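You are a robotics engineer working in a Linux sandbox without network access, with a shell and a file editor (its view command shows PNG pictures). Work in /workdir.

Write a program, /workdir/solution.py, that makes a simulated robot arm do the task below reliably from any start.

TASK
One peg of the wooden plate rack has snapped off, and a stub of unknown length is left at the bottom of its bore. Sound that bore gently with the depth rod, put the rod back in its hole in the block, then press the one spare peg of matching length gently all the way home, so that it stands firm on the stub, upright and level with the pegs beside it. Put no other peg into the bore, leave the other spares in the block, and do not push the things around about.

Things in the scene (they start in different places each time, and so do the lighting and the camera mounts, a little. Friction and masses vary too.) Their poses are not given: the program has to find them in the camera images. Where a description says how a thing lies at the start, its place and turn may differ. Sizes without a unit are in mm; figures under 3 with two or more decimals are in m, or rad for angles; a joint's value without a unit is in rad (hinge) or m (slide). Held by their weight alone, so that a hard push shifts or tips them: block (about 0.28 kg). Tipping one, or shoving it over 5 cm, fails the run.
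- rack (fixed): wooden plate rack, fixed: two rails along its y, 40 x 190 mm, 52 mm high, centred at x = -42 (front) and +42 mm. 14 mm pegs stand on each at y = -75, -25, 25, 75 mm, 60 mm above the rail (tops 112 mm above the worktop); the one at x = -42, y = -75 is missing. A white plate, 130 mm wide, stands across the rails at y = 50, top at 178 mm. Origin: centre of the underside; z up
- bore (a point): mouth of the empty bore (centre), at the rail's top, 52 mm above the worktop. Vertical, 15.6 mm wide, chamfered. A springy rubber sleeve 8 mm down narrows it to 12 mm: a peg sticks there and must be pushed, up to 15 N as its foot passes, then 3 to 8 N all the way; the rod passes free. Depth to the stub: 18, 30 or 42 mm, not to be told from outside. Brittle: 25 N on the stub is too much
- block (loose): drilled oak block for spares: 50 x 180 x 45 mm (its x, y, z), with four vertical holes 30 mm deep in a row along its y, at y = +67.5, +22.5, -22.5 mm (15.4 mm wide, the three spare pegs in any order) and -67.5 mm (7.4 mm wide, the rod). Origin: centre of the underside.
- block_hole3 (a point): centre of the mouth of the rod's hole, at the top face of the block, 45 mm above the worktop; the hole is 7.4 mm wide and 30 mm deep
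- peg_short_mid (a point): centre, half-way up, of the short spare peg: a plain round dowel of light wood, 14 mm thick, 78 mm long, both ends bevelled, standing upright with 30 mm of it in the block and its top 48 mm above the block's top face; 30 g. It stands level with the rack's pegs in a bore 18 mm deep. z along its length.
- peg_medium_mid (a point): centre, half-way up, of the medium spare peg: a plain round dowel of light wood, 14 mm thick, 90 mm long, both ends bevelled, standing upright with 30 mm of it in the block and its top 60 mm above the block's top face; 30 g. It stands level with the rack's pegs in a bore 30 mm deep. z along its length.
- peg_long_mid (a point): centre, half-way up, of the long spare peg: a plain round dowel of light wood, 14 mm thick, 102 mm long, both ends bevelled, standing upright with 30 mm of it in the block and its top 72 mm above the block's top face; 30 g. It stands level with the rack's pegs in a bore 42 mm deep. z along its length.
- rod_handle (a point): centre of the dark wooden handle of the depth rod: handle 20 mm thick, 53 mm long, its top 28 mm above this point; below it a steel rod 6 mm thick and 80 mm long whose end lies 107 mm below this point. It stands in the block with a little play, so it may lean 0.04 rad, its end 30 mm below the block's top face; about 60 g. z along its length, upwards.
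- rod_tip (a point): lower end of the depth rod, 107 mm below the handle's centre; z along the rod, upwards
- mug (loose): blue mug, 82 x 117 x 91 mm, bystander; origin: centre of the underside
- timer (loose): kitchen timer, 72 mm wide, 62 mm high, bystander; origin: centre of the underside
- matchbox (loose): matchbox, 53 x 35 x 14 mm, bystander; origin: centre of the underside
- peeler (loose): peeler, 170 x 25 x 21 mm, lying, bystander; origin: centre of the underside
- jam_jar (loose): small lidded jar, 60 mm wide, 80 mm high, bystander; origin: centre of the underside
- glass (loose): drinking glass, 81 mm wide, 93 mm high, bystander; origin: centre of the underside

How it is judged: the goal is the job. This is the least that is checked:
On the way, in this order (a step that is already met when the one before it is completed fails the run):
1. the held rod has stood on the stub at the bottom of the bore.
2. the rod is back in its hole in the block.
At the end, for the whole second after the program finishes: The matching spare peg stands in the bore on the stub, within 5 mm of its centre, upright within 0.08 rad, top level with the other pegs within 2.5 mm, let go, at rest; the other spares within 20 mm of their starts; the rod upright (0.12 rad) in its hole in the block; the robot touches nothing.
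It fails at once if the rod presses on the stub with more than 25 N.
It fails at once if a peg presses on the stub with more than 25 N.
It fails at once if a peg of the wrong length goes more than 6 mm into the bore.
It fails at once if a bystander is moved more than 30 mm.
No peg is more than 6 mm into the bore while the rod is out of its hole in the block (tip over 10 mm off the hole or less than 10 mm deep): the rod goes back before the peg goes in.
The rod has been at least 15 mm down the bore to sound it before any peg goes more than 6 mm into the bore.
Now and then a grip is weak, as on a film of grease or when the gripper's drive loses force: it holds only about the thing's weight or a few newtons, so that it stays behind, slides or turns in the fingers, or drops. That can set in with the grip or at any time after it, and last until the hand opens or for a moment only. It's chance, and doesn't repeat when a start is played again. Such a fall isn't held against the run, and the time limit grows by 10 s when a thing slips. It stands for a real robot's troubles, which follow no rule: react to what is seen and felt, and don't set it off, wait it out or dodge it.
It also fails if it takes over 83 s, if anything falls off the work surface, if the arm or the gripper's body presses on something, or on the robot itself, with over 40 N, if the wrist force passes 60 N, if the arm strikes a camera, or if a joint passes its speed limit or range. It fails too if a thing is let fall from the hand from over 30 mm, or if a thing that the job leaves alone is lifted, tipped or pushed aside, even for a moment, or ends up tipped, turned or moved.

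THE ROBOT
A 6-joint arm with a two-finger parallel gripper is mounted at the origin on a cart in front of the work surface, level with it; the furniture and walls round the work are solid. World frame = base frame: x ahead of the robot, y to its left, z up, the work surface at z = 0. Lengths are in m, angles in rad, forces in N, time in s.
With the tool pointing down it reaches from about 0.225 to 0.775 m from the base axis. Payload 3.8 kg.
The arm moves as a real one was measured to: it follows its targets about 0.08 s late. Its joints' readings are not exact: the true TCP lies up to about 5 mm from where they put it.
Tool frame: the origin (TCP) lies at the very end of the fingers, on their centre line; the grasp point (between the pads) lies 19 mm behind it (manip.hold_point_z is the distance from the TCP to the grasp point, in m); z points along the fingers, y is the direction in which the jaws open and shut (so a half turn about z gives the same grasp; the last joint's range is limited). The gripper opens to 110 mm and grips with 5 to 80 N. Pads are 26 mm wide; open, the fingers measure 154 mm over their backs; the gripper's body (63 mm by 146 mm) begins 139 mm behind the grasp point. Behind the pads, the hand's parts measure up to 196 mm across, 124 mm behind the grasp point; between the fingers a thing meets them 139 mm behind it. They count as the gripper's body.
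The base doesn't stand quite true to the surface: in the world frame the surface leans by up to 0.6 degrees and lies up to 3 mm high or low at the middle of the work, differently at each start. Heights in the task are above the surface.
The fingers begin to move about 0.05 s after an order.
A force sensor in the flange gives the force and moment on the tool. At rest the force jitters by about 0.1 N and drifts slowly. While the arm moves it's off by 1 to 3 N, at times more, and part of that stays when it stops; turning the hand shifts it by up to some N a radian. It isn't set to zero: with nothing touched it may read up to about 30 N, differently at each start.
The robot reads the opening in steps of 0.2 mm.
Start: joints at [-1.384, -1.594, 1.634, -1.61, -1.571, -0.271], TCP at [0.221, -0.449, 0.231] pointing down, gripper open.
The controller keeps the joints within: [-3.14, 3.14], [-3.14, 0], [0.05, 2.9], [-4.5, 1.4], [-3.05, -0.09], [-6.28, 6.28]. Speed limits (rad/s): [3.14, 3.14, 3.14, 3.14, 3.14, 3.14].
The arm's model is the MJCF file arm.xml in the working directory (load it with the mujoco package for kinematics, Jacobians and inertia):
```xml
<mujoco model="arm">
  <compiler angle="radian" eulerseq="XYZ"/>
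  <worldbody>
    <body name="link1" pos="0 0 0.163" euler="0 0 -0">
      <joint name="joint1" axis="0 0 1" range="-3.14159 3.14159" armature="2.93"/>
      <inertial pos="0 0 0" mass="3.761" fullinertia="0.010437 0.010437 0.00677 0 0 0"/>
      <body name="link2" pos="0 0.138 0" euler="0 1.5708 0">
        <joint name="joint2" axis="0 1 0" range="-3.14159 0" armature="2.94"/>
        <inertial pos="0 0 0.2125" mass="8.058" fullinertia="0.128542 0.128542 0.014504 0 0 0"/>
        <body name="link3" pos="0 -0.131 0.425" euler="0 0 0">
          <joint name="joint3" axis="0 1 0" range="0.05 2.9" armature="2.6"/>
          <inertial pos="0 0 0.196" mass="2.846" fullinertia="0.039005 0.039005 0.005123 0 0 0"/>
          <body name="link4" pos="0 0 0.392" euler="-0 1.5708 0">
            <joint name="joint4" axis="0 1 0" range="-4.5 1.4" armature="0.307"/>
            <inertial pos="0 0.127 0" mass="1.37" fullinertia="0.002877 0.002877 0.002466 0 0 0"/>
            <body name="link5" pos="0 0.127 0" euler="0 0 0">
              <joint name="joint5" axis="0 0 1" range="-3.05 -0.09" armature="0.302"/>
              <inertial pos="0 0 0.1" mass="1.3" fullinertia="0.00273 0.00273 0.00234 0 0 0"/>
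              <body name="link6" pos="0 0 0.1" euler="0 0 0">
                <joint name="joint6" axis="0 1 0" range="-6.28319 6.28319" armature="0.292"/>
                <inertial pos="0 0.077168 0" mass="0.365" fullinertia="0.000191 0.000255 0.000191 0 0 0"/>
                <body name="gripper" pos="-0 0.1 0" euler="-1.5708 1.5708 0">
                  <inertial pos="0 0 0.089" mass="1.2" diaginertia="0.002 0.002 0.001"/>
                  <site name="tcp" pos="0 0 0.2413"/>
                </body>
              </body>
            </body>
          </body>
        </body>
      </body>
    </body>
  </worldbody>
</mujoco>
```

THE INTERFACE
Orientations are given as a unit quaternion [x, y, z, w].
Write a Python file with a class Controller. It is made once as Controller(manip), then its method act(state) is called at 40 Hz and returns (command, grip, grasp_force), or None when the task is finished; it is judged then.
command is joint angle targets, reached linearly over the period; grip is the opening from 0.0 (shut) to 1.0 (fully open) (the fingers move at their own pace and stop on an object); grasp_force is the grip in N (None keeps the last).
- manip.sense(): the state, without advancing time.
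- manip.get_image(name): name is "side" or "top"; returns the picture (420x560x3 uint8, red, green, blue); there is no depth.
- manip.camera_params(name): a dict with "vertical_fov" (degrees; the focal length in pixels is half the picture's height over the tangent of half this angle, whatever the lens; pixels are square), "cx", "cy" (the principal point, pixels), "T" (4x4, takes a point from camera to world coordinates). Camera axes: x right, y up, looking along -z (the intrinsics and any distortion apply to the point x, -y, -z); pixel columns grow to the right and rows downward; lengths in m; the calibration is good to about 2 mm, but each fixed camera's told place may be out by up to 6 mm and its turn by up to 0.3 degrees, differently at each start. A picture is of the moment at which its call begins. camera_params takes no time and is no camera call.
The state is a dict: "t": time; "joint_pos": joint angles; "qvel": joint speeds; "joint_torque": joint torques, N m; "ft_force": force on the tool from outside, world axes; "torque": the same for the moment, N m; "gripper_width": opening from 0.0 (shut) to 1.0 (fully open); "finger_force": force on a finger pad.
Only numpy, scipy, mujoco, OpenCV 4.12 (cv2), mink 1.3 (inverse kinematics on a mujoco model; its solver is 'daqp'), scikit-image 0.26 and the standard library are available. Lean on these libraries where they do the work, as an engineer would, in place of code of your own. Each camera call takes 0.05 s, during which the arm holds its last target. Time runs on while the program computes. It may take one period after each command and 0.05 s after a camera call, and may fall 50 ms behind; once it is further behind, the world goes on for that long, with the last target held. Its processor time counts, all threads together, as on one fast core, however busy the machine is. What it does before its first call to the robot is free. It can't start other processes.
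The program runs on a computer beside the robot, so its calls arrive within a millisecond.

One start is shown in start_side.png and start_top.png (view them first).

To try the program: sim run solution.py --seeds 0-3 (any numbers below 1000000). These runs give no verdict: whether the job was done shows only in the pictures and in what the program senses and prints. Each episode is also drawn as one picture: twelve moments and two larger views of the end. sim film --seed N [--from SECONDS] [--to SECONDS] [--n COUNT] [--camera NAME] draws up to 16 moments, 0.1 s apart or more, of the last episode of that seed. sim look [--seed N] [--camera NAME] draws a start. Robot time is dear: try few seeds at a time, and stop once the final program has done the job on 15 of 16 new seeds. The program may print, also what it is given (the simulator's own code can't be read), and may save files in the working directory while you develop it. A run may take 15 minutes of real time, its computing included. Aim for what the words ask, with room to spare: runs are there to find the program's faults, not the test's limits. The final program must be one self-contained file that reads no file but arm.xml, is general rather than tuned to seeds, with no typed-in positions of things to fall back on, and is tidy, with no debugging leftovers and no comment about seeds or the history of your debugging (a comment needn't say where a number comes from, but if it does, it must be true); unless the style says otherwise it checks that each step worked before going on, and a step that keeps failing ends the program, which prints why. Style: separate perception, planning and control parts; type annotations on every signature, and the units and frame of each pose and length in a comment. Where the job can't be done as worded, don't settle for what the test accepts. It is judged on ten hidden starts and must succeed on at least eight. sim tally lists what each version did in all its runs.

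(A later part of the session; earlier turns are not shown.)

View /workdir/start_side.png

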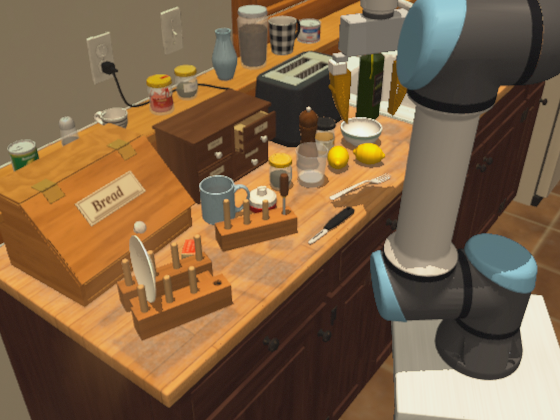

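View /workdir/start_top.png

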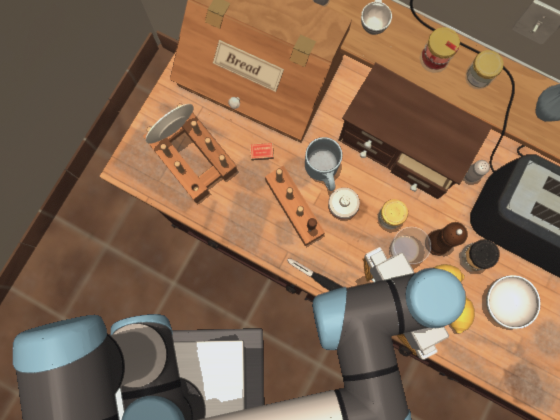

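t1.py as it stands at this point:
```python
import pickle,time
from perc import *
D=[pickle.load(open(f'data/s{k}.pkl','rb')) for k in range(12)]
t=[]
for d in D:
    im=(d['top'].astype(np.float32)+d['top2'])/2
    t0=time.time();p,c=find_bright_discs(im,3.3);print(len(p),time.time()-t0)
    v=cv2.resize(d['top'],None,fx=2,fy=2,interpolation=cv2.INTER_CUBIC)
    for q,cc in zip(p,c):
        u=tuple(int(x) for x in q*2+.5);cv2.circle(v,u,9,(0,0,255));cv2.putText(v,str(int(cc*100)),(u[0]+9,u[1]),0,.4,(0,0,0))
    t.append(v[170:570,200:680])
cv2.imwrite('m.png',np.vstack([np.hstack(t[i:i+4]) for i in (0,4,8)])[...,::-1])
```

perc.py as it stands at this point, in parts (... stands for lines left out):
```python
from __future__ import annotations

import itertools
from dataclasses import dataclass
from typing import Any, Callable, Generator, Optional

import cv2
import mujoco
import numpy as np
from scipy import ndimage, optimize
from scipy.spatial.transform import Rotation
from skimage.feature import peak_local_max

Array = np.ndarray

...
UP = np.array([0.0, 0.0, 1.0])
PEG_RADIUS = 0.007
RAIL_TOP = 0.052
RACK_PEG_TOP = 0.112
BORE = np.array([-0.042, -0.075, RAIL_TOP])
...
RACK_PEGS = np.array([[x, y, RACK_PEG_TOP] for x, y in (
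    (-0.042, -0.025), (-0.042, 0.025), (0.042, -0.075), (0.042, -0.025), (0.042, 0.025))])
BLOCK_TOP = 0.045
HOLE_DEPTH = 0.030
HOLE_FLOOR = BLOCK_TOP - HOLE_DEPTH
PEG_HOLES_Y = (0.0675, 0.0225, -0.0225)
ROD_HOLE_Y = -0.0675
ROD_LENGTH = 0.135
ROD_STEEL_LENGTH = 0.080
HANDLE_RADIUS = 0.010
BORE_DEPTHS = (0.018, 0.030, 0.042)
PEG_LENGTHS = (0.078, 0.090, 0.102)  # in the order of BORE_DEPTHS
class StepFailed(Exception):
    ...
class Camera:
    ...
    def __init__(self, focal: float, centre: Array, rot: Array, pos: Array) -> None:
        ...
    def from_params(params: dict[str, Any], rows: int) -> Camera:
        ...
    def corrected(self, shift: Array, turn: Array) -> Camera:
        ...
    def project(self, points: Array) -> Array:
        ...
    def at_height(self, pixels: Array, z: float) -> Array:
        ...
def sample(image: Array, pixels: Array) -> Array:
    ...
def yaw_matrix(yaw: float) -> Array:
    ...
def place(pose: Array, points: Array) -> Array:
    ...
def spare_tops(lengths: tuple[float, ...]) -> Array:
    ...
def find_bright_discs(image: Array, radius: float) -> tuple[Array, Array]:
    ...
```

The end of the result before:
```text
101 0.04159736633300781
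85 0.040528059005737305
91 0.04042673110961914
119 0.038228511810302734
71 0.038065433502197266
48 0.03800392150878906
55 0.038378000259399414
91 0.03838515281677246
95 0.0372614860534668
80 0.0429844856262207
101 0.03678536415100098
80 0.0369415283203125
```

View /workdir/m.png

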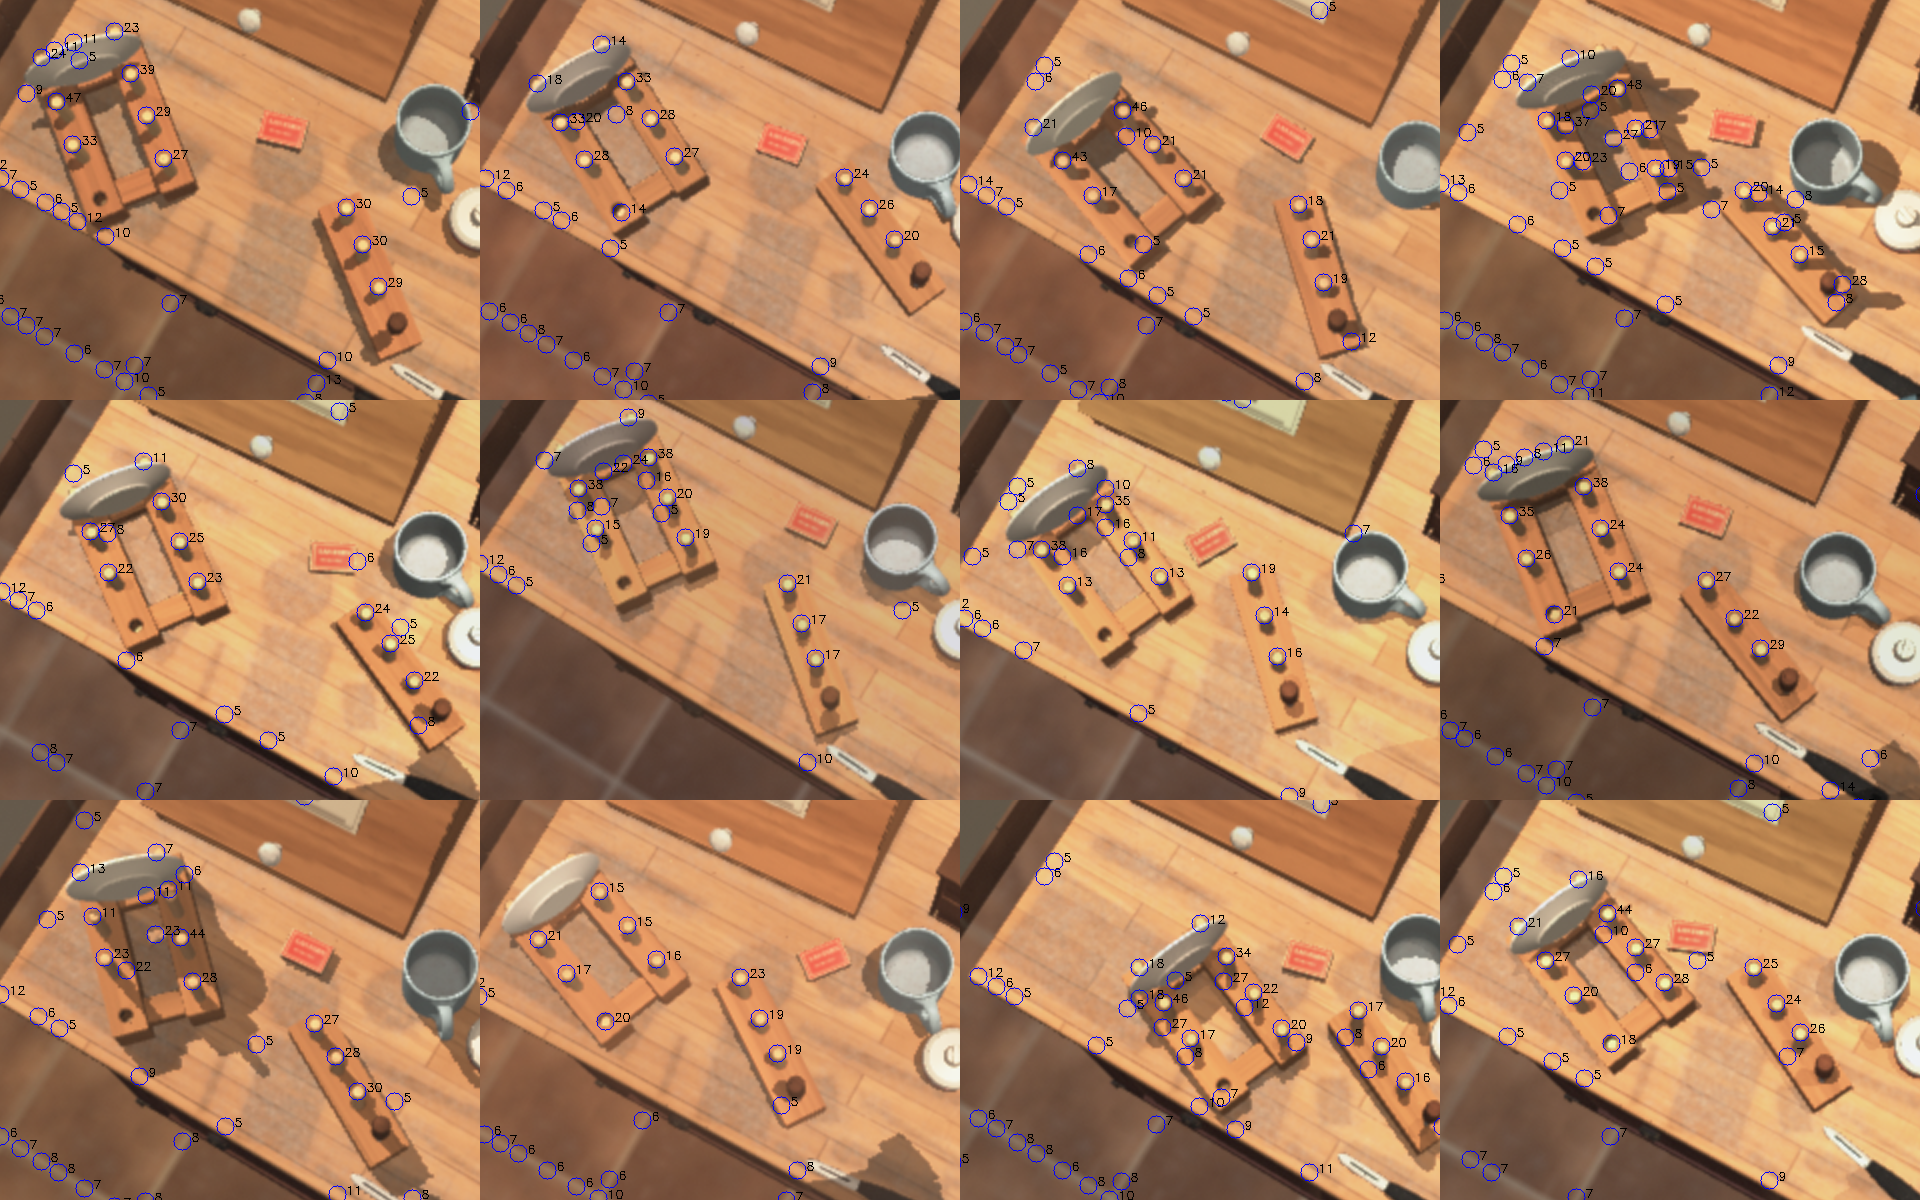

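```bash
cd /workdir; cat >> perc.py <<'E'


class View:
    """One picture together with the camera that took it."""

    def __init__(self, image: Array, camera: Camera) -> None:
        self.image = image.astype(np.float32)
        self.camera = camera
        light = np.sqrt(self.image)
        self.gradient = np.dstack([cv2.Scharr(light, cv2.CV_32F, *d) / 32 for d in ((1, 0), (0, 1))])

    def edge_strength(self, pixels: Array, normals: Array) -> Array:
        """Colour step across straight edges; pixels is (..., edge, sample, 2), normals (edge, 2)."""
        g = sample(self.gradient, pixels).mean(axis=-2)
        return np.linalg.norm(g[..., :3] * normals[:, :1] + g[..., 3:] * normals[:, 1:], axis=-1)


def edge_pixels(camera: Camera, edges: Array) -> tuple[Array, Array]:
    """Sample pixels along edges (n, 2, 3; m, world), and the edges' unit normals in the picture."""
    ends = camera.project(edges)
    along = ends[:, 1] - ends[:, 0]
    normals = along[:, ::-1] * [1, -1] / np.linalg.norm(along, axis=1, keepdims=True)
    return ends[:, :1] + np.linspace(0.1, 0.9, 5)[:, None] * along[:, None], normals


def pieces(start: Array, end: Array, length: float = 0.025) -> list[Array]:
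    """A straight edge cut into pieces of about the given length (m)."""
    knots = np.linspace(start, end, max(1, round(np.linalg.norm(np.subtract(end, start)) / length)) + 1)
    return [knots[i:i + 2] for i in range(len(knots) - 1)]


def top_face_edges(x0: float, x1: float, y0: float, y1: float, z: float) -> list[Array]:
    corners = [(x0, y0, z), (x1, y0, z), (x1, y1, z), (x0, y1, z)]
    return [p for i in range(4) for p in pieces(corners[i - 1], corners[i])]


def flanks(top: Array, length: float, radius: float, eye: Array) -> list[Array]:
    """Outline of an upright cylinder's sides as seen from eye (all in one frame, m)."""
    side = np.cross(UP, top - eye)
    side *= radius / np.linalg.norm(side)
    return [p for s in (side, -side) for p in pieces(top + s - 0.003 * UP, top + s - length * UP)]


def rack_edges(eye: Array, from_side: bool) -> Array:
    """Edges of the rack (m, rack frame) that a camera at eye (m, rack frame) can see."""
    edges = top_face_edges(-0.062, -0.022, -0.095, 0.095, RAIL_TOP)
    edges += top_face_edges(0.022, 0.062, -0.095, 0.095, RAIL_TOP)
    edges = [e for e in edges if e[:, 1].mean() < 0.03]
    if from_side:
        edges += [e for top in RACK_PEGS for e in flanks(top, 0.05, PEG_RADIUS, eye)]
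    return np.array(edges)


def block_edges(eye: Array, from_side: bool) -> Array:
    """Edges of the block and its spares (m, block frame) seen from eye (m, block frame)."""
    edges = top_face_edges(-0.025, 0.025, -0.09, 0.09, BLOCK_TOP)
    if from_side:
        edges += [e for top in spare_tops(PEG_LENGTHS[:1] * 3) for e in flanks(top, 0.04, PEG_RADIUS, eye)]
    return np.array(edges)


EdgeModel = Callable[[Array, bool], Array]


def own_edges(model: EdgeModel, pose: Array, camera: Camera, from_side: bool) -> Array:
    return model((camera.pos - [pose[0], pose[1], 0.0]) @ yaw_matrix(pose[2]), from_side)


def edge_score(view: View, pixels: Array, normals: Array) -> Array:
    """How well edges fit the picture, from 0 to 1."""
    return np.tanh(view.edge_strength(pixels, normals) / 0.8).mean(axis=-1)


def fit_planar(own: Array, world: Array) -> Array:
    """The pose x, y, yaw that best takes the own-frame points to the world points."""
    a, b = (p[:, 0] + 1j * p[:, 1] for p in (own, world))
    yaw = np.angle(np.sum((b - b.mean()) * np.conj(a - a.mean())))
    origin = b.mean() - a.mean() * np.exp(1j * yaw)
    return np.array([origin.real, origin.imag, yaw])


def match_pattern(view: View, discs: Array, tops: Array, needed: int, tolerance: float
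                  ) -> list[tuple[Array, Array]]:
    """Poses at which enough of the peg tops fall on discs, each with its discs (-1: not seen)."""
    seen = view.camera.at_height(discs, tops[0, 2])
    gaps = np.linalg.norm(seen[:, None] - seen, axis=2)
    found = {}
    for i, j in itertools.combinations(range(len(tops)), 2):
        for pair in np.argwhere(abs(gaps - np.linalg.norm(tops[i] - tops[j])) < 1.5 * tolerance):
            pose = fit_planar(tops[[i, j]], seen[pair])
            misses = np.linalg.norm(place(pose, tops)[:, None] - seen, axis=2)
            hit = misses.min(axis=1) < tolerance
            if hit.sum() >= needed:
                which = np.where(hit, misses.argmin(axis=1), -1)
                found[tuple(which)] = (fit_planar(tops[hit], seen[which[hit]]), which)
    return list(found.values())


def darkness(view: View, point: Array, spread: float) -> float:
    """How dark the picture is within spread (px) of a world point, from 0 to 1."""
    offsets = spread * np.mgrid[-1:1.1:0.5, -1:1.1:0.5].reshape(2, -1).T
    red = sample(view.image[..., 0], view.camera.project(point) + offsets)
    return float(np.clip(1.3 - np.percentile(red, 25) / 170, 0, 1))


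def find_thing(view: View, discs: Array, contrast: Array, tops: Array, needed: int, tolerance: float,
               model: EdgeModel, dark_point: Array, name: str) -> tuple[Array, Array]:
    """Rough pose of the rack or the block in the top view, and the pixels of its peg tops."""
    best = None
    out=[]
    for pose, which in match_pattern(view, discs, tops, needed, tolerance):
        edges = place(pose, own_edges(model, pose, view.camera, False))
        pixels, normals = edge_pixels(view.camera, edges)
        score = (np.minimum(contrast[which[which >= 0]] / 0.15, 1).sum() / len(tops)
                 + 2 * edge_score(view, pixels, normals)
                 + darkness(view, place(pose, dark_point), 3.0))
        out.append(round(float(score),2))
        if best is None or score > best[0]:
            best = (score, pose, np.where(which[:, None] >= 0, discs[which], np.nan))
    print(name,len(out),sorted(out)[::-1][:4])
    if best is None:
        raise StepFailed(f"the {name} is not to be seen in the top view")
    return best[1], best[2]


class Scene:
    """Joint estimate of the rack, the block, the worktop's lean and the cameras' errors.

    Its frame is the one the joint readings define, which is the world frame to within some mm.
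    """

    # Rack x, y, yaw; block x, y, yaw; worktop height and slopes; shift and turn of each camera.
    PRIOR = np.array([1, 1, 1, 1, 1, 1, 0.003, 0.005, 0.005] + 2 * ([0.004] * 3 + [0.003] * 3))

    def __init__(self, top: View, side: View) -> None:
        self.views = (top, side)
        self.touches: list[tuple[Array, Array, float]] = []
        self.lengths = PEG_LENGTHS[1:2] * 3
        radius = top.camera.focal * PEG_RADIUS / (top.camera.pos[2] - RACK_PEG_TOP)
        discs, contrast = find_bright_discs(top.image, radius)
        rack, self.rack_discs = find_thing(top, discs, contrast, RACK_PEGS, 3, 0.0025, rack_edges, BORE, "rack")
        handle = np.array([0.0, ROD_HOLE_Y, HOLE_FLOOR + ROD_LENGTH - 0.01])
        block, self.block_discs = find_thing(top, discs, contrast, spare_tops(self.lengths), 3, 0.005,
                                             block_edges, handle, "block")
        self.start = np.concatenate([rack, block, np.zeros(15)])
        self.x = self.start.copy()
        self.edges = [[own_edges(model, pose, view.camera, view is side)
                       for model, pose in ((rack_edges, rack), (block_edges, block))] for view in self.views]
        self.align_side_view()
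        for _ in range(2):
            self.measure_edges()
            self.solve()
            self.lengths = self.guess_lengths()
        self.measure_edges()
        self.solve()

    def frame(self, x: Array, thing: int) -> tuple[Array, Array]:
        """Rotation and origin (m) of the rack (0) or the block (1) for the unknowns x."""
        px, py, yaw = x[3 * thing:3 * thing + 3]
        middle = (self.start[0:2] + self.start[3:5]) / 2
        rot = Rotation.from_rotvec([x[8], -x[7], 0.0]).as_matrix() @ yaw_matrix(yaw)
        return rot, np.array([px, py, x[6] + x[7:9] @ ([px, py] - middle)])

    def to_world(self, thing: int, points: Array, x: Optional[Array] = None) -> Array:
        rot, origin = self.frame(self.x if x is None else x, thing)
        return points @ rot.T + origin

    def camera(self, view: int, x: Optional[Array] = None) -> Camera:
        error = (self.x if x is None else x)[9 + 6 * view:15 + 6 * view]
        return self.views[view].camera.corrected(error[:3], error[3:])

    def world_edges(self, view: int, x: Optional[Array] = None) -> Array:
        return np.concatenate([self.to_world(k, e, x) for k, e in enumerate(self.edges[view])])

    def align_side_view(self) -> None:
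        """Turn the side camera so that the model's edges fall on those in its picture."""
        side = self.views[1]
        pixels, normals = edge_pixels(side.camera, self.world_edges(1))
        shifts = np.mgrid[-12:13, -12:13].reshape(2, -1).T
        best = shifts[np.argmax(edge_score(side, pixels + shifts[:, None, None], normals))]
        self.shift=best
        self.x[18:21] = side.camera.rot @ [best[1], best[0], 0.0] / side.camera.focal

    def measure_edges(self) -> None:
        """Find each model edge in the pictures, close to where the present estimate puts it."""
        steps = np.arange(-2.0, 2.01, 0.2)
        self.seen_edges = []
        for k, view in enumerate(self.views):
            pixels, normals = edge_pixels(self.camera(k), self.world_edges(k))
            strength = view.edge_strength(pixels + steps[:, None, None, None] * normals[:, None], normals)
            strength = ndimage.gaussian_filter1d(strength, 2, axis=0, mode="nearest")
            peak = strength.argmax(axis=0)
            weight = np.tanh(strength.max(axis=0) / 0.8) * (abs(steps[peak]) < 1.9)
            self.seen_edges.append((pixels.mean(axis=1) + steps[peak, None] * normals, normals, weight))

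    def misfits(self, x: Array) -> Array:
        """Misfit of every sighting and touch, in standard deviations."""
        top = self.camera(0, x)
        parts = [np.nan_to_num(top.project(self.to_world(k, tops, x)) - discs).ravel() / 0.2 for k, tops, discs in (
            (0, RACK_PEGS, self.rack_discs), (1, spare_tops(self.lengths), self.block_discs))]
        for k, (pixels, normals, weight) in enumerate(self.seen_edges):
            miss = self.camera(k, x).project(self.world_edges(k, x).mean(axis=1)) - pixels
            parts.append(np.sum(miss * normals, axis=1) * weight / 0.6)
        return np.concatenate(parts)

    def solve(self) -> None:
        def residuals(x: Array) -> Array:
            m = self.misfits(x)
            robust = np.sign(m) * np.sqrt(np.log1p(m * m))
            felt = [(self.to_world(thing, own, x) @ axis - value) / 0.0003 for thing, own, axis, value in self.touches]
            return np.concatenate([robust, felt, (x - self.start) / self.PRIOR])

        self.x = optimize.least_squares(residuals, self.x, x_scale=0.003, ftol=1e-4, max_nfev=12).x

    def guess_lengths(self) -> tuple[float, ...]:
        """The spares' lengths hole by hole, from where each one ends in the side view."""
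        side, camera = self.views[1], self.camera(1)
        across = np.linspace(-0.004, 0.004, 3)[:, None] * camera.rot[:, 0]
        fit = np.zeros((3, 3))
        for hole, y in enumerate(PEG_HOLES_Y):
            heights = np.arange(0.060, 0.135, 0.001)
            axis = self.to_world(1, np.array([0.0, y, 0.0]) + heights[:, None] * UP)
            colours = sample(np.sqrt(side.image), camera.project(axis[:, None] + across))
            change = np.linalg.norm(colours - np.median(colours[:20], axis=0), axis=2).mean(axis=1)
            unlike = np.tanh((change / 1.2) ** 2)
            for k, length in enumerate(PEG_LENGTHS):
                past = heights - (HOLE_FLOOR + length)
                fit[hole, k] = unlike[(past > -0.003) & (past < 0.007)].sum() - unlike[past < -0.006].sum()
        self.fit=sorted([round(float(fit[range(3), o].sum()),1) for o in itertools.permutations(range(3))])[::-1]
        order = max(itertools.permutations(range(3)), key=lambda o: fit[range(3), o].sum())
        return tuple(PEG_LENGTHS[k] for k in order)
E
cat > t1.py <<'E'
import pickle,time
from perc import *
np.set_printoptions(precision=1,suppress=True,linewidth=200)
D=[pickle.load(open(f'data/s{k}.pkl','rb')) for k in range(12)]
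t=[]
for d in D:
    t0=time.process_time()
    V=[View((d[n].astype(np.float32)+d[n+'2'])/2,Camera.from_params(d[n+'_p'],420)) for n in('top','side')]
    s=Scene(*V)
    m=s.misfits(s.x)
    print(round(time.process_time()-t0,2),s.shift,s.lengths,s.fit[:2],s.x*1000,(s.x-s.start)[:6]*1000,'\n   ',m[:16]*2, np.median(abs(m[16:])))
    v=cv2.resize(d['side'],None,fx=3,fy=3,interpolation=cv2.INTER_CUBIC)
    c=s.camera(1)
    for e in c.project(s.world_edges(1)): cv2.line(v,*[tuple(int(16*x) for x in q*3+1) for q in e],(0,0,255),1,cv2.LINE_AA,4)
    for q in c.project(np.vstack([s.to_world(1,spare_tops(s.lengths)),s.to_world(0,RACK_PEGS),s.to_world(0,BORE)])): cv2.circle(v,tuple(int(x) for x in q*3+1.5),2,(255,0,0),-1)
    t.append(v[480:1000,330:980])
cv2.imwrite('m.png',np.vstack([np.hstack(t[i:i+3]) for i in (0,3,6,9)])[...,::-1])
E
OMP_NUM_THREADS=1 python t1.py
```

View /workdir/m.png

```text
rack 22 [3.52, 3.0, 2.95, 2.93]
block 10 [3.27, 1.98, 1.79, 1.37]
0.4 [-1 -2] (0.09, 0.102, 0.078) [27.6, 8.7] [  570.6     7.5 -1209.4   397.5  -274.9 -1196.2    -0.8    -4.4     0.4     0.5    -1.8     2.4    -1.2    -1.1    -0.2    -0.5     1.8    -0.9     1.2    -0.9    -0.2] [ 2.4 -2.7 -0.6  1.8 -3.6  8.8] 
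    [ 0.1 -0.1 -0.4 -0.9  0.2  0.5  0.7  0.6 -0.2 -0.7 -0.5 -0.4 -0.1  0.2 -0.2  0.7] 0.2956863757069028
rack 20 [3.15, 2.9, 2.85, 2.81]
block 8 [2.74, 2.12, 1.95, 1.28]
0.4 [-1  0] (0.078, 0.09, 0.102) [20.9, 9.2] [  571.3    -3.  -1011.6   452.4  -300.1  -958.4     0.2     1.     -2.1     0.2     1.      0.2     1.     -0.4    -1.     -0.2    -1.     -0.5     0.3     0.7     0.9] [  1.4   1.9  -1.9   0.3   2.8 -44.7] 
    [ 0.1 -0.5  0.2 -0.5 -0.3 -0.   0.4  0.4 -1.  -0.2  0.2  0.5  0.9 -0.7 -0.8  2.1] 0.29268278864451297
rack 11 [3.32, 2.88, 2.77, 2.62]
block 10 [3.08, 2.37, 2.05, 1.27]
0.32 [3 3] (0.078, 0.102, 0.09) [27.7, 8.4] [  544.4   -17.4  -841.6   428.5  -240.7 -1274.1    -0.2    -0.      1.1    -1.3     0.     -2.8    -0.3     2.2     2.3     1.3    -0.      3.3    -2.     -1.8    -1.5] [-5.6 -0.2  4.2 -4.7  0.5 -5.7] 
    [ 1.7  0.8  0.8 -0.7  0.2 -0.6  0.4 -0.3 -0.6 -0.7  0.1 -0.1 -1.3  0.6 -0.5 -0.7] 0.26490259371661873
rack 21 [3.37, 2.89, 2.87, 2.59]
block 8 [3.18, 2.18, 1.58, 1.33]
0.31 [-1  4] (0.102, 0.078, 0.09) [25.2, 9.7] [  573.7   -32.6 -1155.1   441.8  -240.5  -872.1    -0.1     0.3     3.2     0.5     0.6    -2.7     0.3     0.1     0.4    -0.5    -0.6     3.     -3.     -0.     -0.7] [-0.5  1.1  1.4  0.2  1.  16.3] 
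    [ 0.4  0.3  0.8  0.5 -0.8  0.2  0.3  1.3 -1.5 -0.4  0.3 -0.1  0.4 -1.   0.5 -0.4] 0.3046101752160773
rack 10 [3.31, 2.98, 2.87, 2.79]
block 2 [3.48, 2.27]
0.2 [-1  1] (0.09, 0.102, 0.078) [25.0, 6.7] [  566.1   -19.6 -1163.9   422.6  -307.6  -972.7    -1.5    -1.7     3.5     0.2    -0.7     0.8    -1.6    -0.5     1.3    -0.2     0.7     1.8    -0.8    -0.5    -1.4] [ 1.  -1.5  2.9  1.5 -2.5 18.7] 
    [-0.1  0.8 -0.1  0.2 -0.2  0.5  0.2 -0.5 -0.  -1.1 -0.5 -0.2 -0.3 -0.3 -0.2  0.6] 0.3379328578806796
rack 11 [3.27, 2.84, 2.78, 2.63]
block 2 [2.92, 2.05]
0.19 [0 1] (0.09, 0.078, 0.102) [26.4, 8.1] [  591.7   -22.4 -1115.7   432.9  -229.5 -1200.7     0.9    -2.5    -0.      0.3     1.     -0.9     1.3    -0.3    -1.4    -0.3    -1.     -0.8    -0.7    -0.4     1.2] [ 0.4  1.9 -1.6  0.2  2.5 -6.8] 
    [ 0.8  0.4  0.4 -0.4 -0.3  0.5 -0.3  0.1 -0.2 -1.   0.6  0.5 -0.2  0.8  0.2 -0.6] 0.18013205066868532
rack 14 [2.98, 2.7, 2.64, 2.46]
block 4 [2.72, 1.78, 1.72, 0.81]
0.2 [-3  1] (0.102, 0.09, 0.078) [26.8, 8.5] [  571.9   -21.7  -959.1   469.6  -214.3 -1303.7    -1.1    -2.4    -3.6     1.5    -0.8     0.7     0.3    -0.8     1.8    -1.5     0.8     1.3     0.1    -0.8    -2.8] [ 2.7  0.3  2.4  2.4 -0.5  8. ] 
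    [ 0.6  0.7  0.1 -0.3  0.9  0.2  0.4 -0.4 -0.6 -1.3 -0.5 -0.3  2.1 -0.6 -0.4  0.4] 0.31987944602386087
rack 21 [3.09, 3.04, 2.94, 2.8]
block 6 [3.32, 2.09, 2.03, 1.42]
0.22 [0 0] (0.102, 0.078, 0.09) [26.9, 7.3] [ 561.3  -23.6 1949.1  441.7 -224.3 -907.4    1.4    2.3    1.4    0.6   -0.9   -2.9    0.4    0.3   -0.6   -0.6    0.9    0.4   -1.6    0.8    0.3] [-0.8 -1.3  4.2 -0.4 -0.8 10.4] 
    [ 0.2  0.5  0.9  0.1 -2.8  4.9  1.1 -1.1  0.5 -0.8  0.3 -0.6  0.4 -0.  -0.1  0.7] 0.30081051601652287
rack 18 [3.09, 2.93, 2.7, 2.5]
block 8 [3.17, 2.09, 1.24, 1.23]
0.26 [-9  0] (0.078, 0.09, 0.102) [24.1, 9.8] [  584.1   -12.8 -1291.4   425.6  -238.6 -1033.2    -0.7    -2.5    -2.4     4.4     0.2     1.1     0.6    -3.6     0.5    -4.4    -0.2     0.1     0.4     1.1    -3.1] [ 10.3   0.9 -13.    9.    1.6 -28.7] 
    [  0.4   0.3   5.3 -10.    0.1   0.4   0.2  -0.7   0.    0.    0.9   0.4  -1.    0.3  -0.6  -0.2] 0.2541280398318889
rack 8 [2.85, 2.63, 2.34, 2.28]
block 6 [3.21, 2.18, 1.37, 1.11]
0.19 [-1  3] (0.102, 0.078, 0.09) [28.9, 8.4] [  566.3     0.3  -900.6   449.1  -198.6 -1134.7    -0.7    -3.3     2.1     0.2     1.3    -0.1    -0.2     0.1     1.3    -0.2    -1.3     1.5    -1.     -1.5    -1.4] [-0.4  1.9  3.1 -0.3  1.6  6.3] 
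    [ 0.4  0.2  0.5  0.4 -1.1 -0.5 -0.1 -0.8 -0.  -0.5 -0.2 -0.2 -1.1  1.7 -0.5 -0.3] 0.19489843556232989
rack 26 [3.27, 3.11, 3.07, 2.85]
block 4 [3.36, 1.98, 1.34, 1.34]
0.24 [2 5] (0.102, 0.09, 0.078) [26.7, 8.6] [ 490.  -116.7 -913.4  421.6 -316.5 -951.5   -2.    -2.4   -1.2   -1.9    1.7   -0.4    0.8    0.9    2.5    1.9   -1.7    4.    -2.1   -1.5   -1.3] [-3.3  3.5  3.4 -2.7  2.4 38.3] 
    [ 0.6  1.2 -0.5  0.   0.5  0.1  0.4  0.1 -0.2 -0.5 -0.3  0.3 -0.3 -0.5 -1.   0.8] 0.2934203874281264
rack 16 [3.13, 3.03, 2.99, 2.92]
block 2 [3.13, 2.2]
0.21 [ 1 -3] (0.09, 0.078, 0.102) [26.4, 6.8] [  546.4   -47.3  -910.4   471.8  -258.1 -1007.5     0.2    -0.4    -3.9    -0.4    -2.1     0.3    -0.7     0.7     1.4     0.4     2.1    -0.6     1.8    -0.7    -1.2] [ -1.6  -3.    2.7  -1.6  -2.5 -17.9] 
    [ 1.   0.5  0.5 -0.2  0.9 -0.6  1.  -0.1 -0.8 -0.6 -0.2 -0.8  0.1 -0.1 -0.1  0.7] 0.2930036682641668
```

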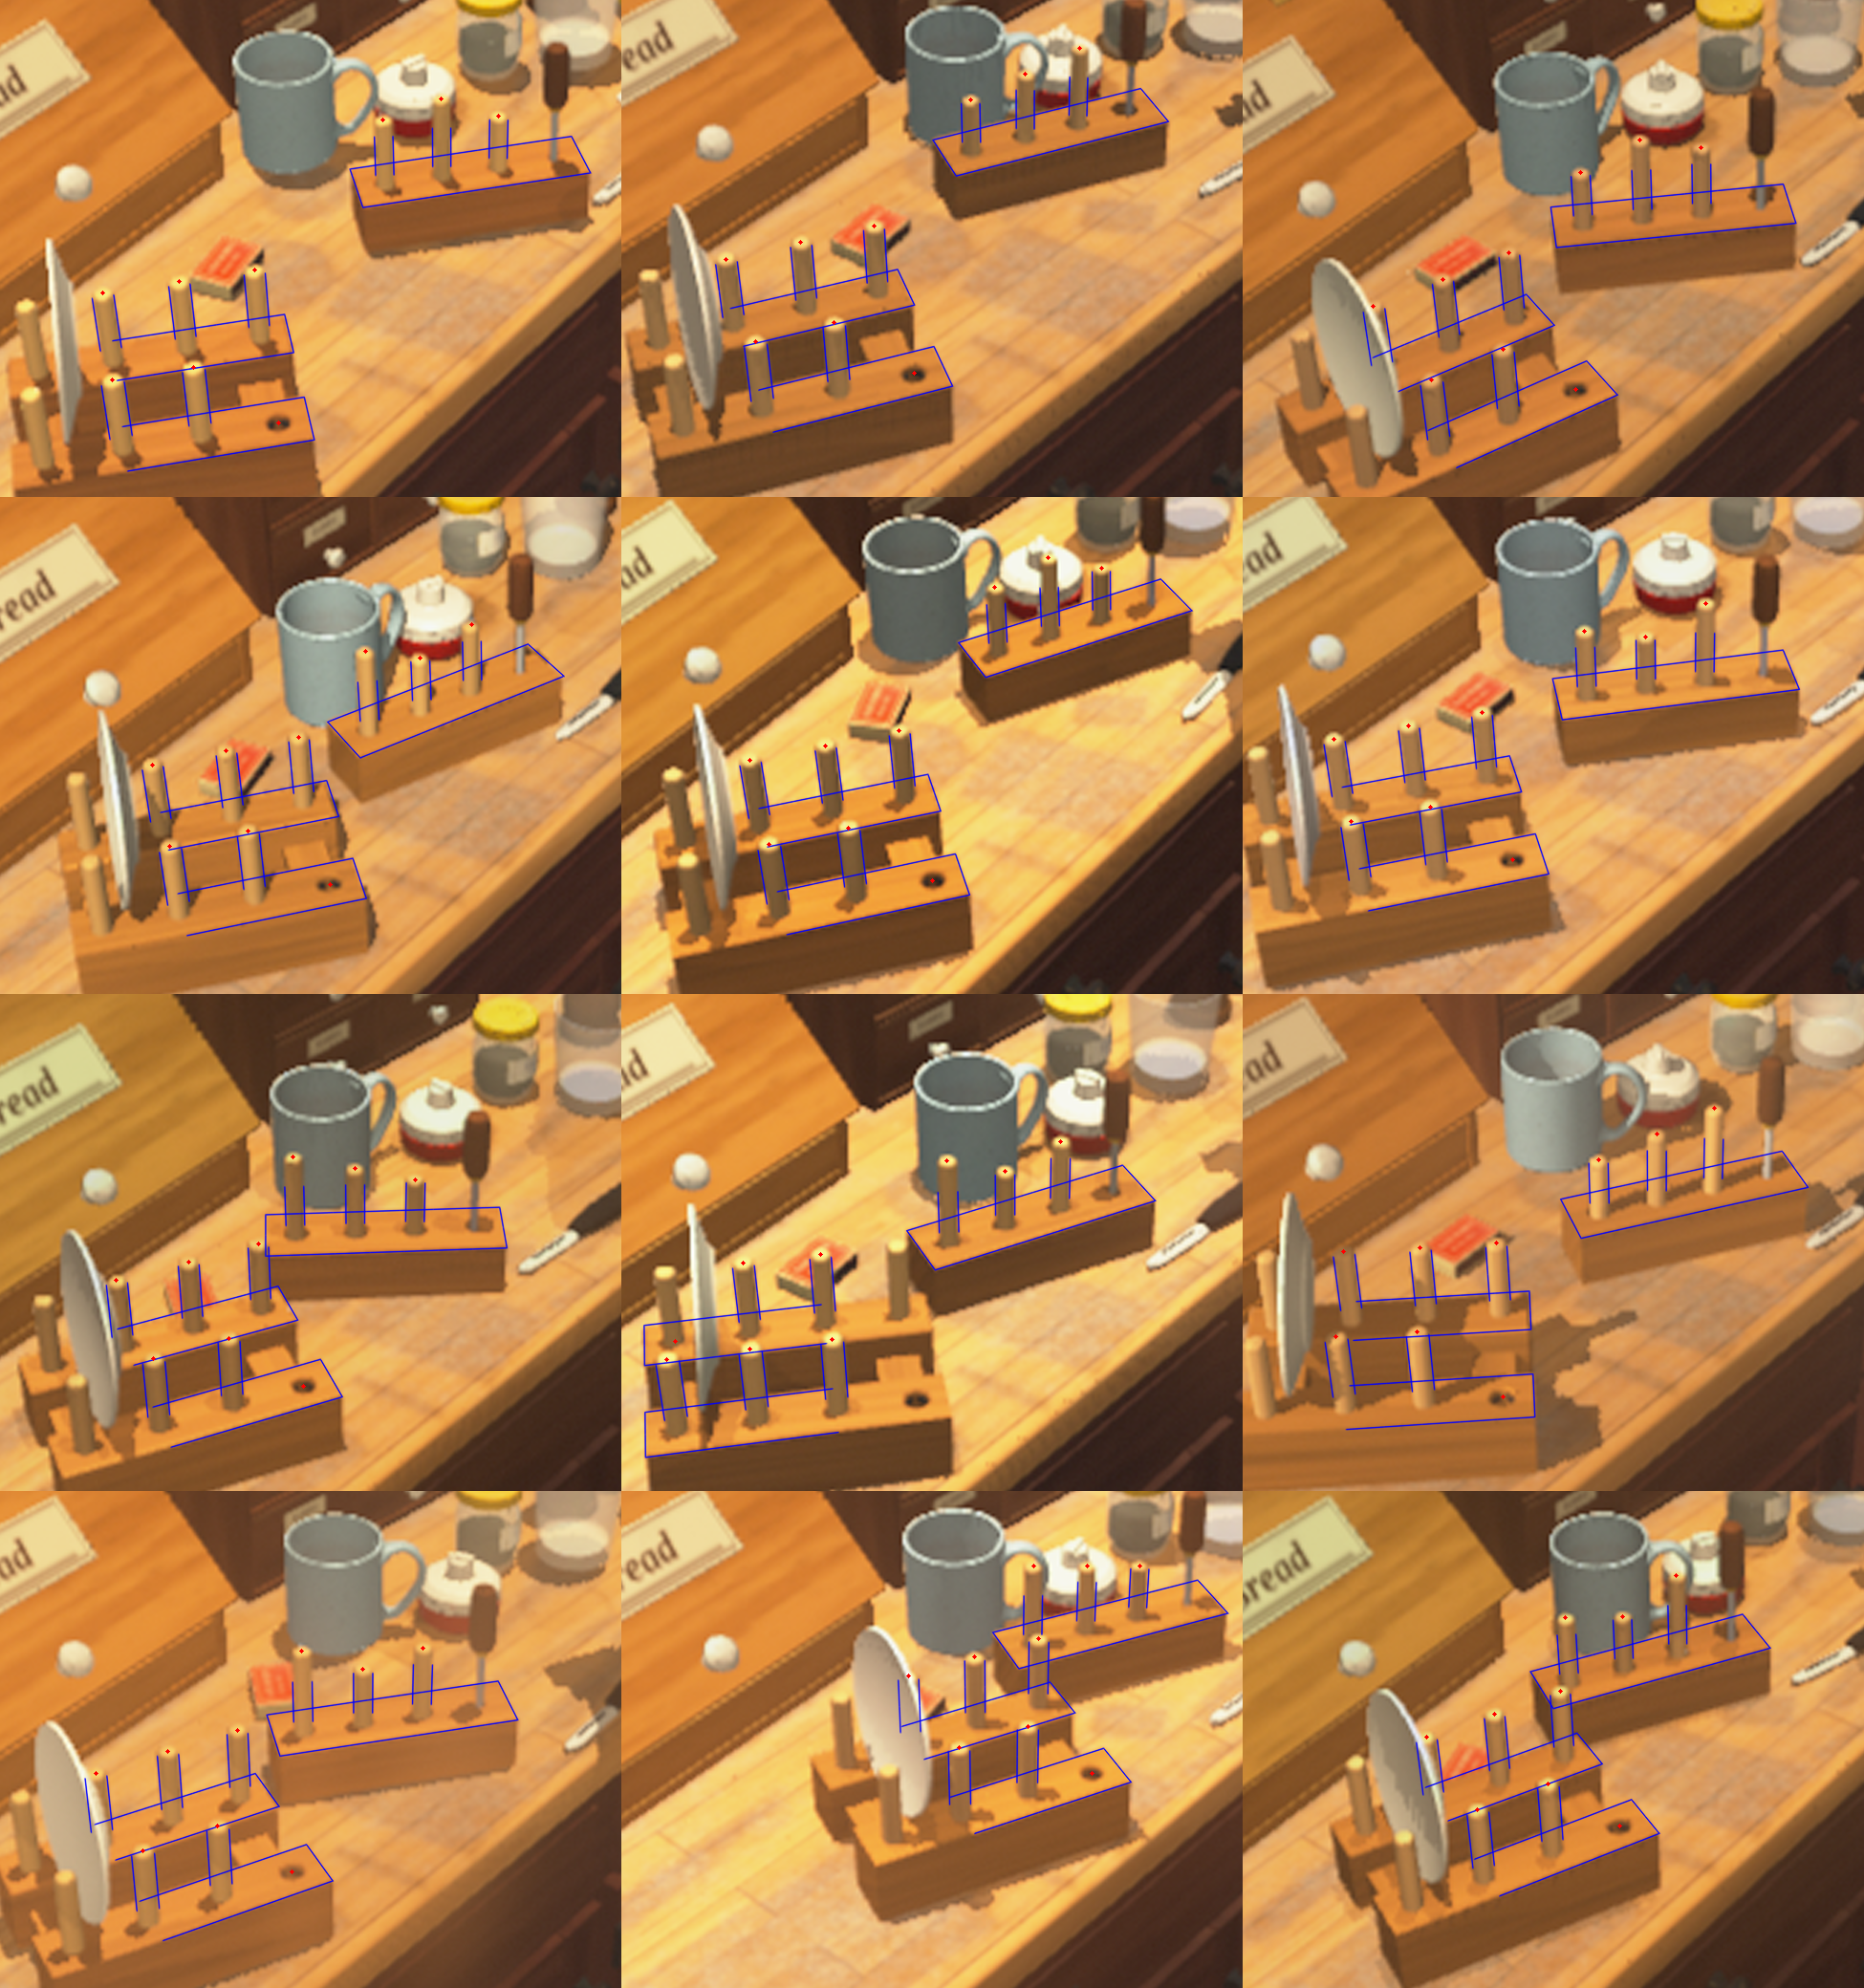

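```bash
cd /workdir; python - <<'E'
s=open('perc.py').read()
s=s.replace('''def find_thing(view: View, discs: Array, contrast: Array, tops: Array, needed: int, tolerance: float,
               model: EdgeModel, dark_point: Array, name: str)''','''def rack_marks(view: View, pose: Array) -> float:
    """Evidence that the rack is this way round: a dark bore and a white plate."""
    plate = place(pose, np.array([[x, 0.05, 0.125] for x in np.linspace(-0.04, 0.04, 7)]))
    colours = sample(view.image, view.camera.project(plate))
    return darkness(view, place(pose, BORE), 3.0) + 2 * float(np.mean(colours[:, 2] > 0.68 * colours[:, 0]))


def block_marks(view: View, pose: Array) -> float:
    """Evidence that the block is this way round: the rod's dark handle."""
    return 2 * darkness(view, place(pose, np.array([0.0, ROD_HOLE_Y, HOLE_FLOOR + ROD_LENGTH - 0.01])), 3.0)


def find_thing(view: View, discs: Array, contrast: Array, tops: Array, needed: int, tolerance: float,
               model: EdgeModel, marks: Callable[[View, Array], float], name: str)''')
s=s.replace("darkness(view, place(pose, dark_point), 3.0))","marks(view, pose))")
s=s.replace('rack_edges, BORE, "rack"','rack_edges, rack_marks, "rack"').replace('block_edges, handle, "block"','block_edges, block_marks, "block"')
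s=s.replace("        handle = np.array([0.0, ROD_HOLE_Y, HOLE_FLOOR + ROD_LENGTH - 0.01])\n","")
s=s.replace("import mujoco\n","import mink\nimport mujoco\n")
open('perc.py','w').write(s)
E
OMP_NUM_THREADS=1 python t1.py | grep -E '^(rack|block)'
cat > exp1_tail.py <<'E'

import pickle, os
PERIOD=0.025
class Kin:
    def __init__(s):
        s.model=mujoco.MjModel.from_xml_path('arm.xml'); s.c=mink.Configuration(s.model)
        s.task=mink.FrameTask('tcp','site',1.0,0.3)
    def fk(s,q):
        s.c.update(q); T=s.c.get_transform_frame_to_world('tcp','site'); return T.translation().copy(),T.rotation().as_matrix()
    def ik(s,p,R,q):
        s.c.update(q); s.task.set_target(mink.SE3.from_rotation_and_translation(mink.SO3.from_matrix(R),p))
        for _ in range(3):
            s.c.integrate_inplace(mink.solve_ik(s.c,[s.task],1.0,'daqp',damping=1e-8),1.0)
        return s.c.q.copy()
def down(yaw): return yaw_matrix(yaw)@np.diag([1.,-1,-1])
class Controller:
    def __init__(s,m):
        s.m=m;s.k=Kin();s.g=None;s.log=[];s.w=0.11;s.f=5;s.tag='';s.imgs={}
    def act(s,st):
        s.st=st; s.P,s.RR=s.k.fk(st['joint_pos']); s.F=np.array(st['ft_force'])
        if s.g is None:
            s.q=np.array(st['joint_pos']);s.p,s.R=s.P,s.RR;s.g=s.run()
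        try: next(s.g)
        except StopIteration:
            pickle.dump((s.log,s.imgs,s.sc.x),open(f'data/e1_{int(abs(s.sc.x[0])*1e5)}.pkl','wb'));return None
        s.q=s.k.ik(s.p,s.R,s.q)
        s.log.append((s.tag,np.r_[st['t'],s.p,s.P,s.F,st['torque'],s.w,st['gripper_width']*.11,st['finger_force']]))
        return s.q,s.w/.11,s.f
    def move(s,p,R=None,T=1):
        p0,R0=s.p,s.R;R=R0 if R is None else R;rv=Rotation.from_matrix(R@R0.T).as_rotvec();n=int(T/PERIOD)
        for i in range(1,n+1):
            u=i/n;u=u**3*(10-15*u+6*u*u);s.p=p0+u*(p-p0);s.R=Rotation.from_rotvec(u*rv).as_matrix()@R0;yield
    def wait(s,T):
        for _ in range(int(T/PERIOD)): yield
    def tare(s):
        F=[]
        for _ in range(4): F.append(s.F);yield
        return np.mean(F,0)
    def pinch(s,top,yaw,w=.045):
        s.w=w;s.tag='mv'
        yield from s.move(top+.012*UP,down(yaw),.9)
        yield from s.move(top-.018*UP,None,.6)
        yield from s.wait(.2)
        F0=yield from s.tare();s.tag='pinch'
        while s.w>0.008: s.w-=.04*PERIOD;yield
        yield from s.wait(.3)
        y=s.R[:,1];f=(s.F-F0)@y;W=s.st['gripper_width']*.11
        c=s.P@y-np.sign(f)*-(W-.014)/2
        print('pinch',round(f,2),round(W*1000,2),s.st['finger_force'],'off',round((c-top@y)*1000,2))
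        s.w=w;yield from s.wait(.3);s.tag='mv'
        yield from s.move(top+.012*UP,None,.5)
        return y,c
    def snap(s,n):
        s.imgs[n]=[s.m.get_image(c) for c in('top','side')]
    def touch(s,top,v=.008):
        s.w=0;s.tag='mv'
        yield from s.move(top+.010*UP,None,.7);yield from s.wait(.2)
        F0=yield from s.tare();s.tag='touch'
        while (s.F-F0)[2]<2 and s.p[2]>top[2]-.01: s.p=s.p-v*PERIOD*UP;yield
        z=s.P[2]
        yield from s.wait(.3);print('touch',(z-top[2])*1000,s.F-F0)
        s.tag='mv';yield from s.move(top+.012*UP,None,.4)
        return z
    def run(s):
        V=[View(s.m.get_image(n),Camera.from_params(s.m.camera_params(n),420)) for n in('top','side')]
        s.sc=sc=Scene(*V);print(s.R,sc.x[:6],sc.lengths);yield
        y0=np.arctan2(s.R[1,0],s.R[0,0])
        near=lambda a:y0+(a-y0+np.pi/2)%np.pi-np.pi/2
        yaw=near(sc.x[2]+np.pi/2);print(y0,yaw)
        s.w=.045
        yield from s.move(sc.to_world(0,RACK_PEGS[0])+.09*UP,down(yaw+np.pi/4),2)
        for k in (0,2):
            for a in (1,-1):
                y,c=yield from s.pinch(sc.to_world(0,RACK_PEGS[k]),yaw+a*np.pi/4)
                if k==0: sc.touches.append((0,RACK_PEGS[k],y,c));sc.solve()
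            z=yield from s.touch(sc.to_world(0,RACK_PEGS[k]))
            if k==0: sc.touches.append((0,RACK_PEGS[k],UP,z));sc.solve()
        print(sc.x*1000)
        yaw=near(sc.x[5]+np.pi/2)
        yield from s.move(s.p+.05*UP,down(yaw),.6)
        tip=sc.to_world(1,np.array([0,ROD_HOLE_Y,HOLE_FLOOR]))
        s.w=.04
        yield from s.move(tip+.16*UP,None,1.2)
        yield from s.move(tip+.092*UP,None,.8);yield from s.wait(.2);s.snap('pre');s.tag='grip'
        F0=yield from s.tare()
        while s.w>0.012: s.w-=.03*PERIOD;yield
        yield from s.wait(.3);print(s.F-F0);s.f=40;s.w=0;yield from s.wait(.4);print(s.F-F0,s.st['finger_force'],s.st['gripper_width']*110)
        s.snap('grip');s.tag='lift'
        yield from s.move(s.p+.02*UP,None,.7);yield from s.wait(.3);s.snap('l20');print(s.F-F0)
        yield from s.move(s.p+.02*UP,None,.7);yield from s.wait(.3);s.snap('l40');print(s.F-F0)
        yield from s.move(s.p+.08*UP,None,.7);s.snap('l120');s.tag='carry'
        b=sc.to_world(0,BORE)
        yield from s.move(b+.175*UP,down(near(sc.x[2]+np.pi/2)),1.5);s.snap('over')
        yield from s.move(b+.1*UP,None,.8);yield from s.wait(.3);s.snap('mouth')
        F0=yield from s.tare();s.tag='sound'
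        while (s.F-F0)[2]<2 and s.p[2]>b[2]+.04: s.p=s.p-.01*PERIOD*UP;yield
        print('depth',(b[2]+.092-s.P[2])*1000);yield from s.wait(.3);print(s.F-F0);s.snap('stub')
        yield from s.move(b+.1*UP,None,.8)
E
cat perc.py exp1_tail.py > exp1.py; sim run exp1.py --seeds 0-1
```

```text
rack 22 [5.52, 3.0, 2.95, 2.93]
block 10 [3.96, 2.36, 2.01, 1.89]
rack 20 [5.15, 2.9, 2.85, 2.81]
block 8 [3.25, 3.09, 1.95, 1.75]
rack 11 [5.32, 2.88, 2.77, 2.62]
block 10 [3.74, 2.95, 2.68, 1.74]
rack 21 [5.37, 2.89, 2.87, 2.67]
block 8 [3.79, 2.2, 2.14, 1.83]
rack 10 [5.31, 3.25, 2.98, 2.87]
block 2 [4.26, 2.33]
rack 11 [5.27, 2.9, 2.84, 2.78]
block 2 [3.48, 2.13]
rack 14 [4.98, 2.7, 2.64, 2.46]
block 4 [3.33, 2.7, 1.78, 0.81]
rack 21 [5.04, 3.17, 3.09, 2.94]
block 6 [4.04, 2.96, 2.14, 2.07]
rack 18 [5.09, 4.93, 2.83, 2.7]
block 8 [3.87, 2.18, 1.75, 1.73]
rack 8 [4.85, 3.34, 2.63, 2.34]
block 6 [3.86, 2.18, 1.88, 1.56]
rack 26 [5.27, 3.3, 3.11, 3.07]
block 4 [4.21, 1.98, 1.95, 1.9]
rack 16 [5.13, 3.03, 2.99, 2.92]
block 2 [3.64, 2.2]
seed 0: stopped at 32.18 s: the arm or the gripper's body pressed on something with over 40 N (arm upper on rod_c2) (32.18 s, 0.16 s of it while the program computed)
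  peaks (forces smoothed over 0.04 s; joint_speed as a share of its limit): {'wrist_N': 70.4, 'joint_speed': 1.09}
  printed:
    rack 11 [5.32, 2.88, 2.77, 2.63]
    block 10 [3.75, 2.95, 2.68, 1.75]
    [[-4.41969129e-01  8.97030261e-01 -9.95586937e-07]
     [ 8.97030261e-01  4.41969129e-01  4.55191385e-06]
     [ 4.52322316e-06  1.11873379e-06 -1.00000000e+00]] [ 0.5444975  -0.01748852 -0.84142377  0.42851858 -0.24083924 -1.27410607] (0.078, 0.102, 0.09)
    2.0285889803856585 0.7293725597727794
    pinch 9.76 13.52 4.999993999663275 off 0.79
    pinch -6.27 12.07 5.0018326632198296 off 0.06
    touch 1.020819287511382 [-0.93743497  0.41079592  4.52498052]
    pinch 9.16 12.28 5.0002528902405174 off 0.09
    pinch -4.48 11.86 5.002338388512726 off 0.4
    touch -0.4188803226699983 [-1.33021499  0.60009593  4.18022052]
    [ 5.45281988e+02 -1.76591969e+01 -8.41418264e+02  4.29334615e+02
     -2.40968940e+02 -1.27408387e+03  6.57338871e-01 -4.59438510e-02
      1.34707047e+00 -8.87598952e-01 -2.10771146e-01 -2.28875140e+00
     -3.48173817e-01  1.85242241e+00  2.25736091e+00  1.82815285e+00
     -1.61310116e-01  3.76205836e+00 -2.30568504e+00 -2.16410623e+00
     -1.35785962e+00]
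    [ 0.07480018 -0.12375868 -0.31141179]
    [ 0.52870172 -0.28673236 -0.38448068] 39.99708191284299 16.85239819004525
    [ 0.69255159 -0.0229156  -2.21072043]
    [-0.08367573  0.14188209 -2.54348623]
seed 1: ran (41.79 s, 0.27 s of it while the program computed)
  peaks (forces smoothed over 0.04 s; joint_speed as a share of its limit): {'wrist_N': 10.9, 'joint_speed': 1.0}
  printed:
    rack 25 [5.52, 3.0, 2.95, 2.93]
    block 10 [3.95, 2.65, 2.37, 2.0]
    [[-4.41969129e-01  8.97030261e-01 -9.95622078e-07]
     [ 8.97030261e-01  4.41969129e-01  4.55186236e-06]
     [ 4.52319251e-06  1.11867951e-06 -1.00000000e+00]] [ 0.57056181  0.00752531 -1.20934082  0.39746099 -0.27479893 -1.19590439] (0.09, 0.102, 0.078)
    2.028588980385659 3.5030481575247805
    pinch -10.21 17.06 4.999861783435335 off -2.65
    pinch 0.09 11.65 5.000004273824743 off -1.15
    touch -3.218528742749402 [-1.70581479  0.34923572  4.60317994]
    pinch -9.38 13.11 5.000487805518787 off -0.63
    pinch 3.83 11.86 5.000013493481674 off -0.47
    touch 0.002721981154335529 [-1.34231235  0.77298682  4.78887831]
    [ 5.72356084e+02  5.06717774e+00 -1.20966461e+03  3.98929204e+02
     -2.77466409e+02 -1.19658678e+03 -4.01069427e+00 -5.08084822e+00
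     -7.95668463e-01  1.45422489e+00 -2.73096135e+00  5.90700934e-01
     -2.33747241e+00 -1.40123036e+00 -6.73663351e-01  8.64438723e-02
      1.30700034e+00 -1.85863114e+00  1.46946212e+00 -1.13194366e+00
      1.95161074e-01]
    [-0.13432254 -0.44964763 -0.36683577]
    [ 0.05263565 -0.18683263  0.04969151] 39.9963902708116 16.85239819004525
    [-0.07588656  0.95488914 -1.11404369]
    [-0.49290257  0.65884256 -1.10360084]
    depth 42.82292221579612
    [-1.24676276  0.84234129  8.68015016]
seed 0 drawn, picture: /workdir/pics/film_14_0.png
seed 1 drawn, picture: /workdir/pics/film_14_1.png
2 run
```

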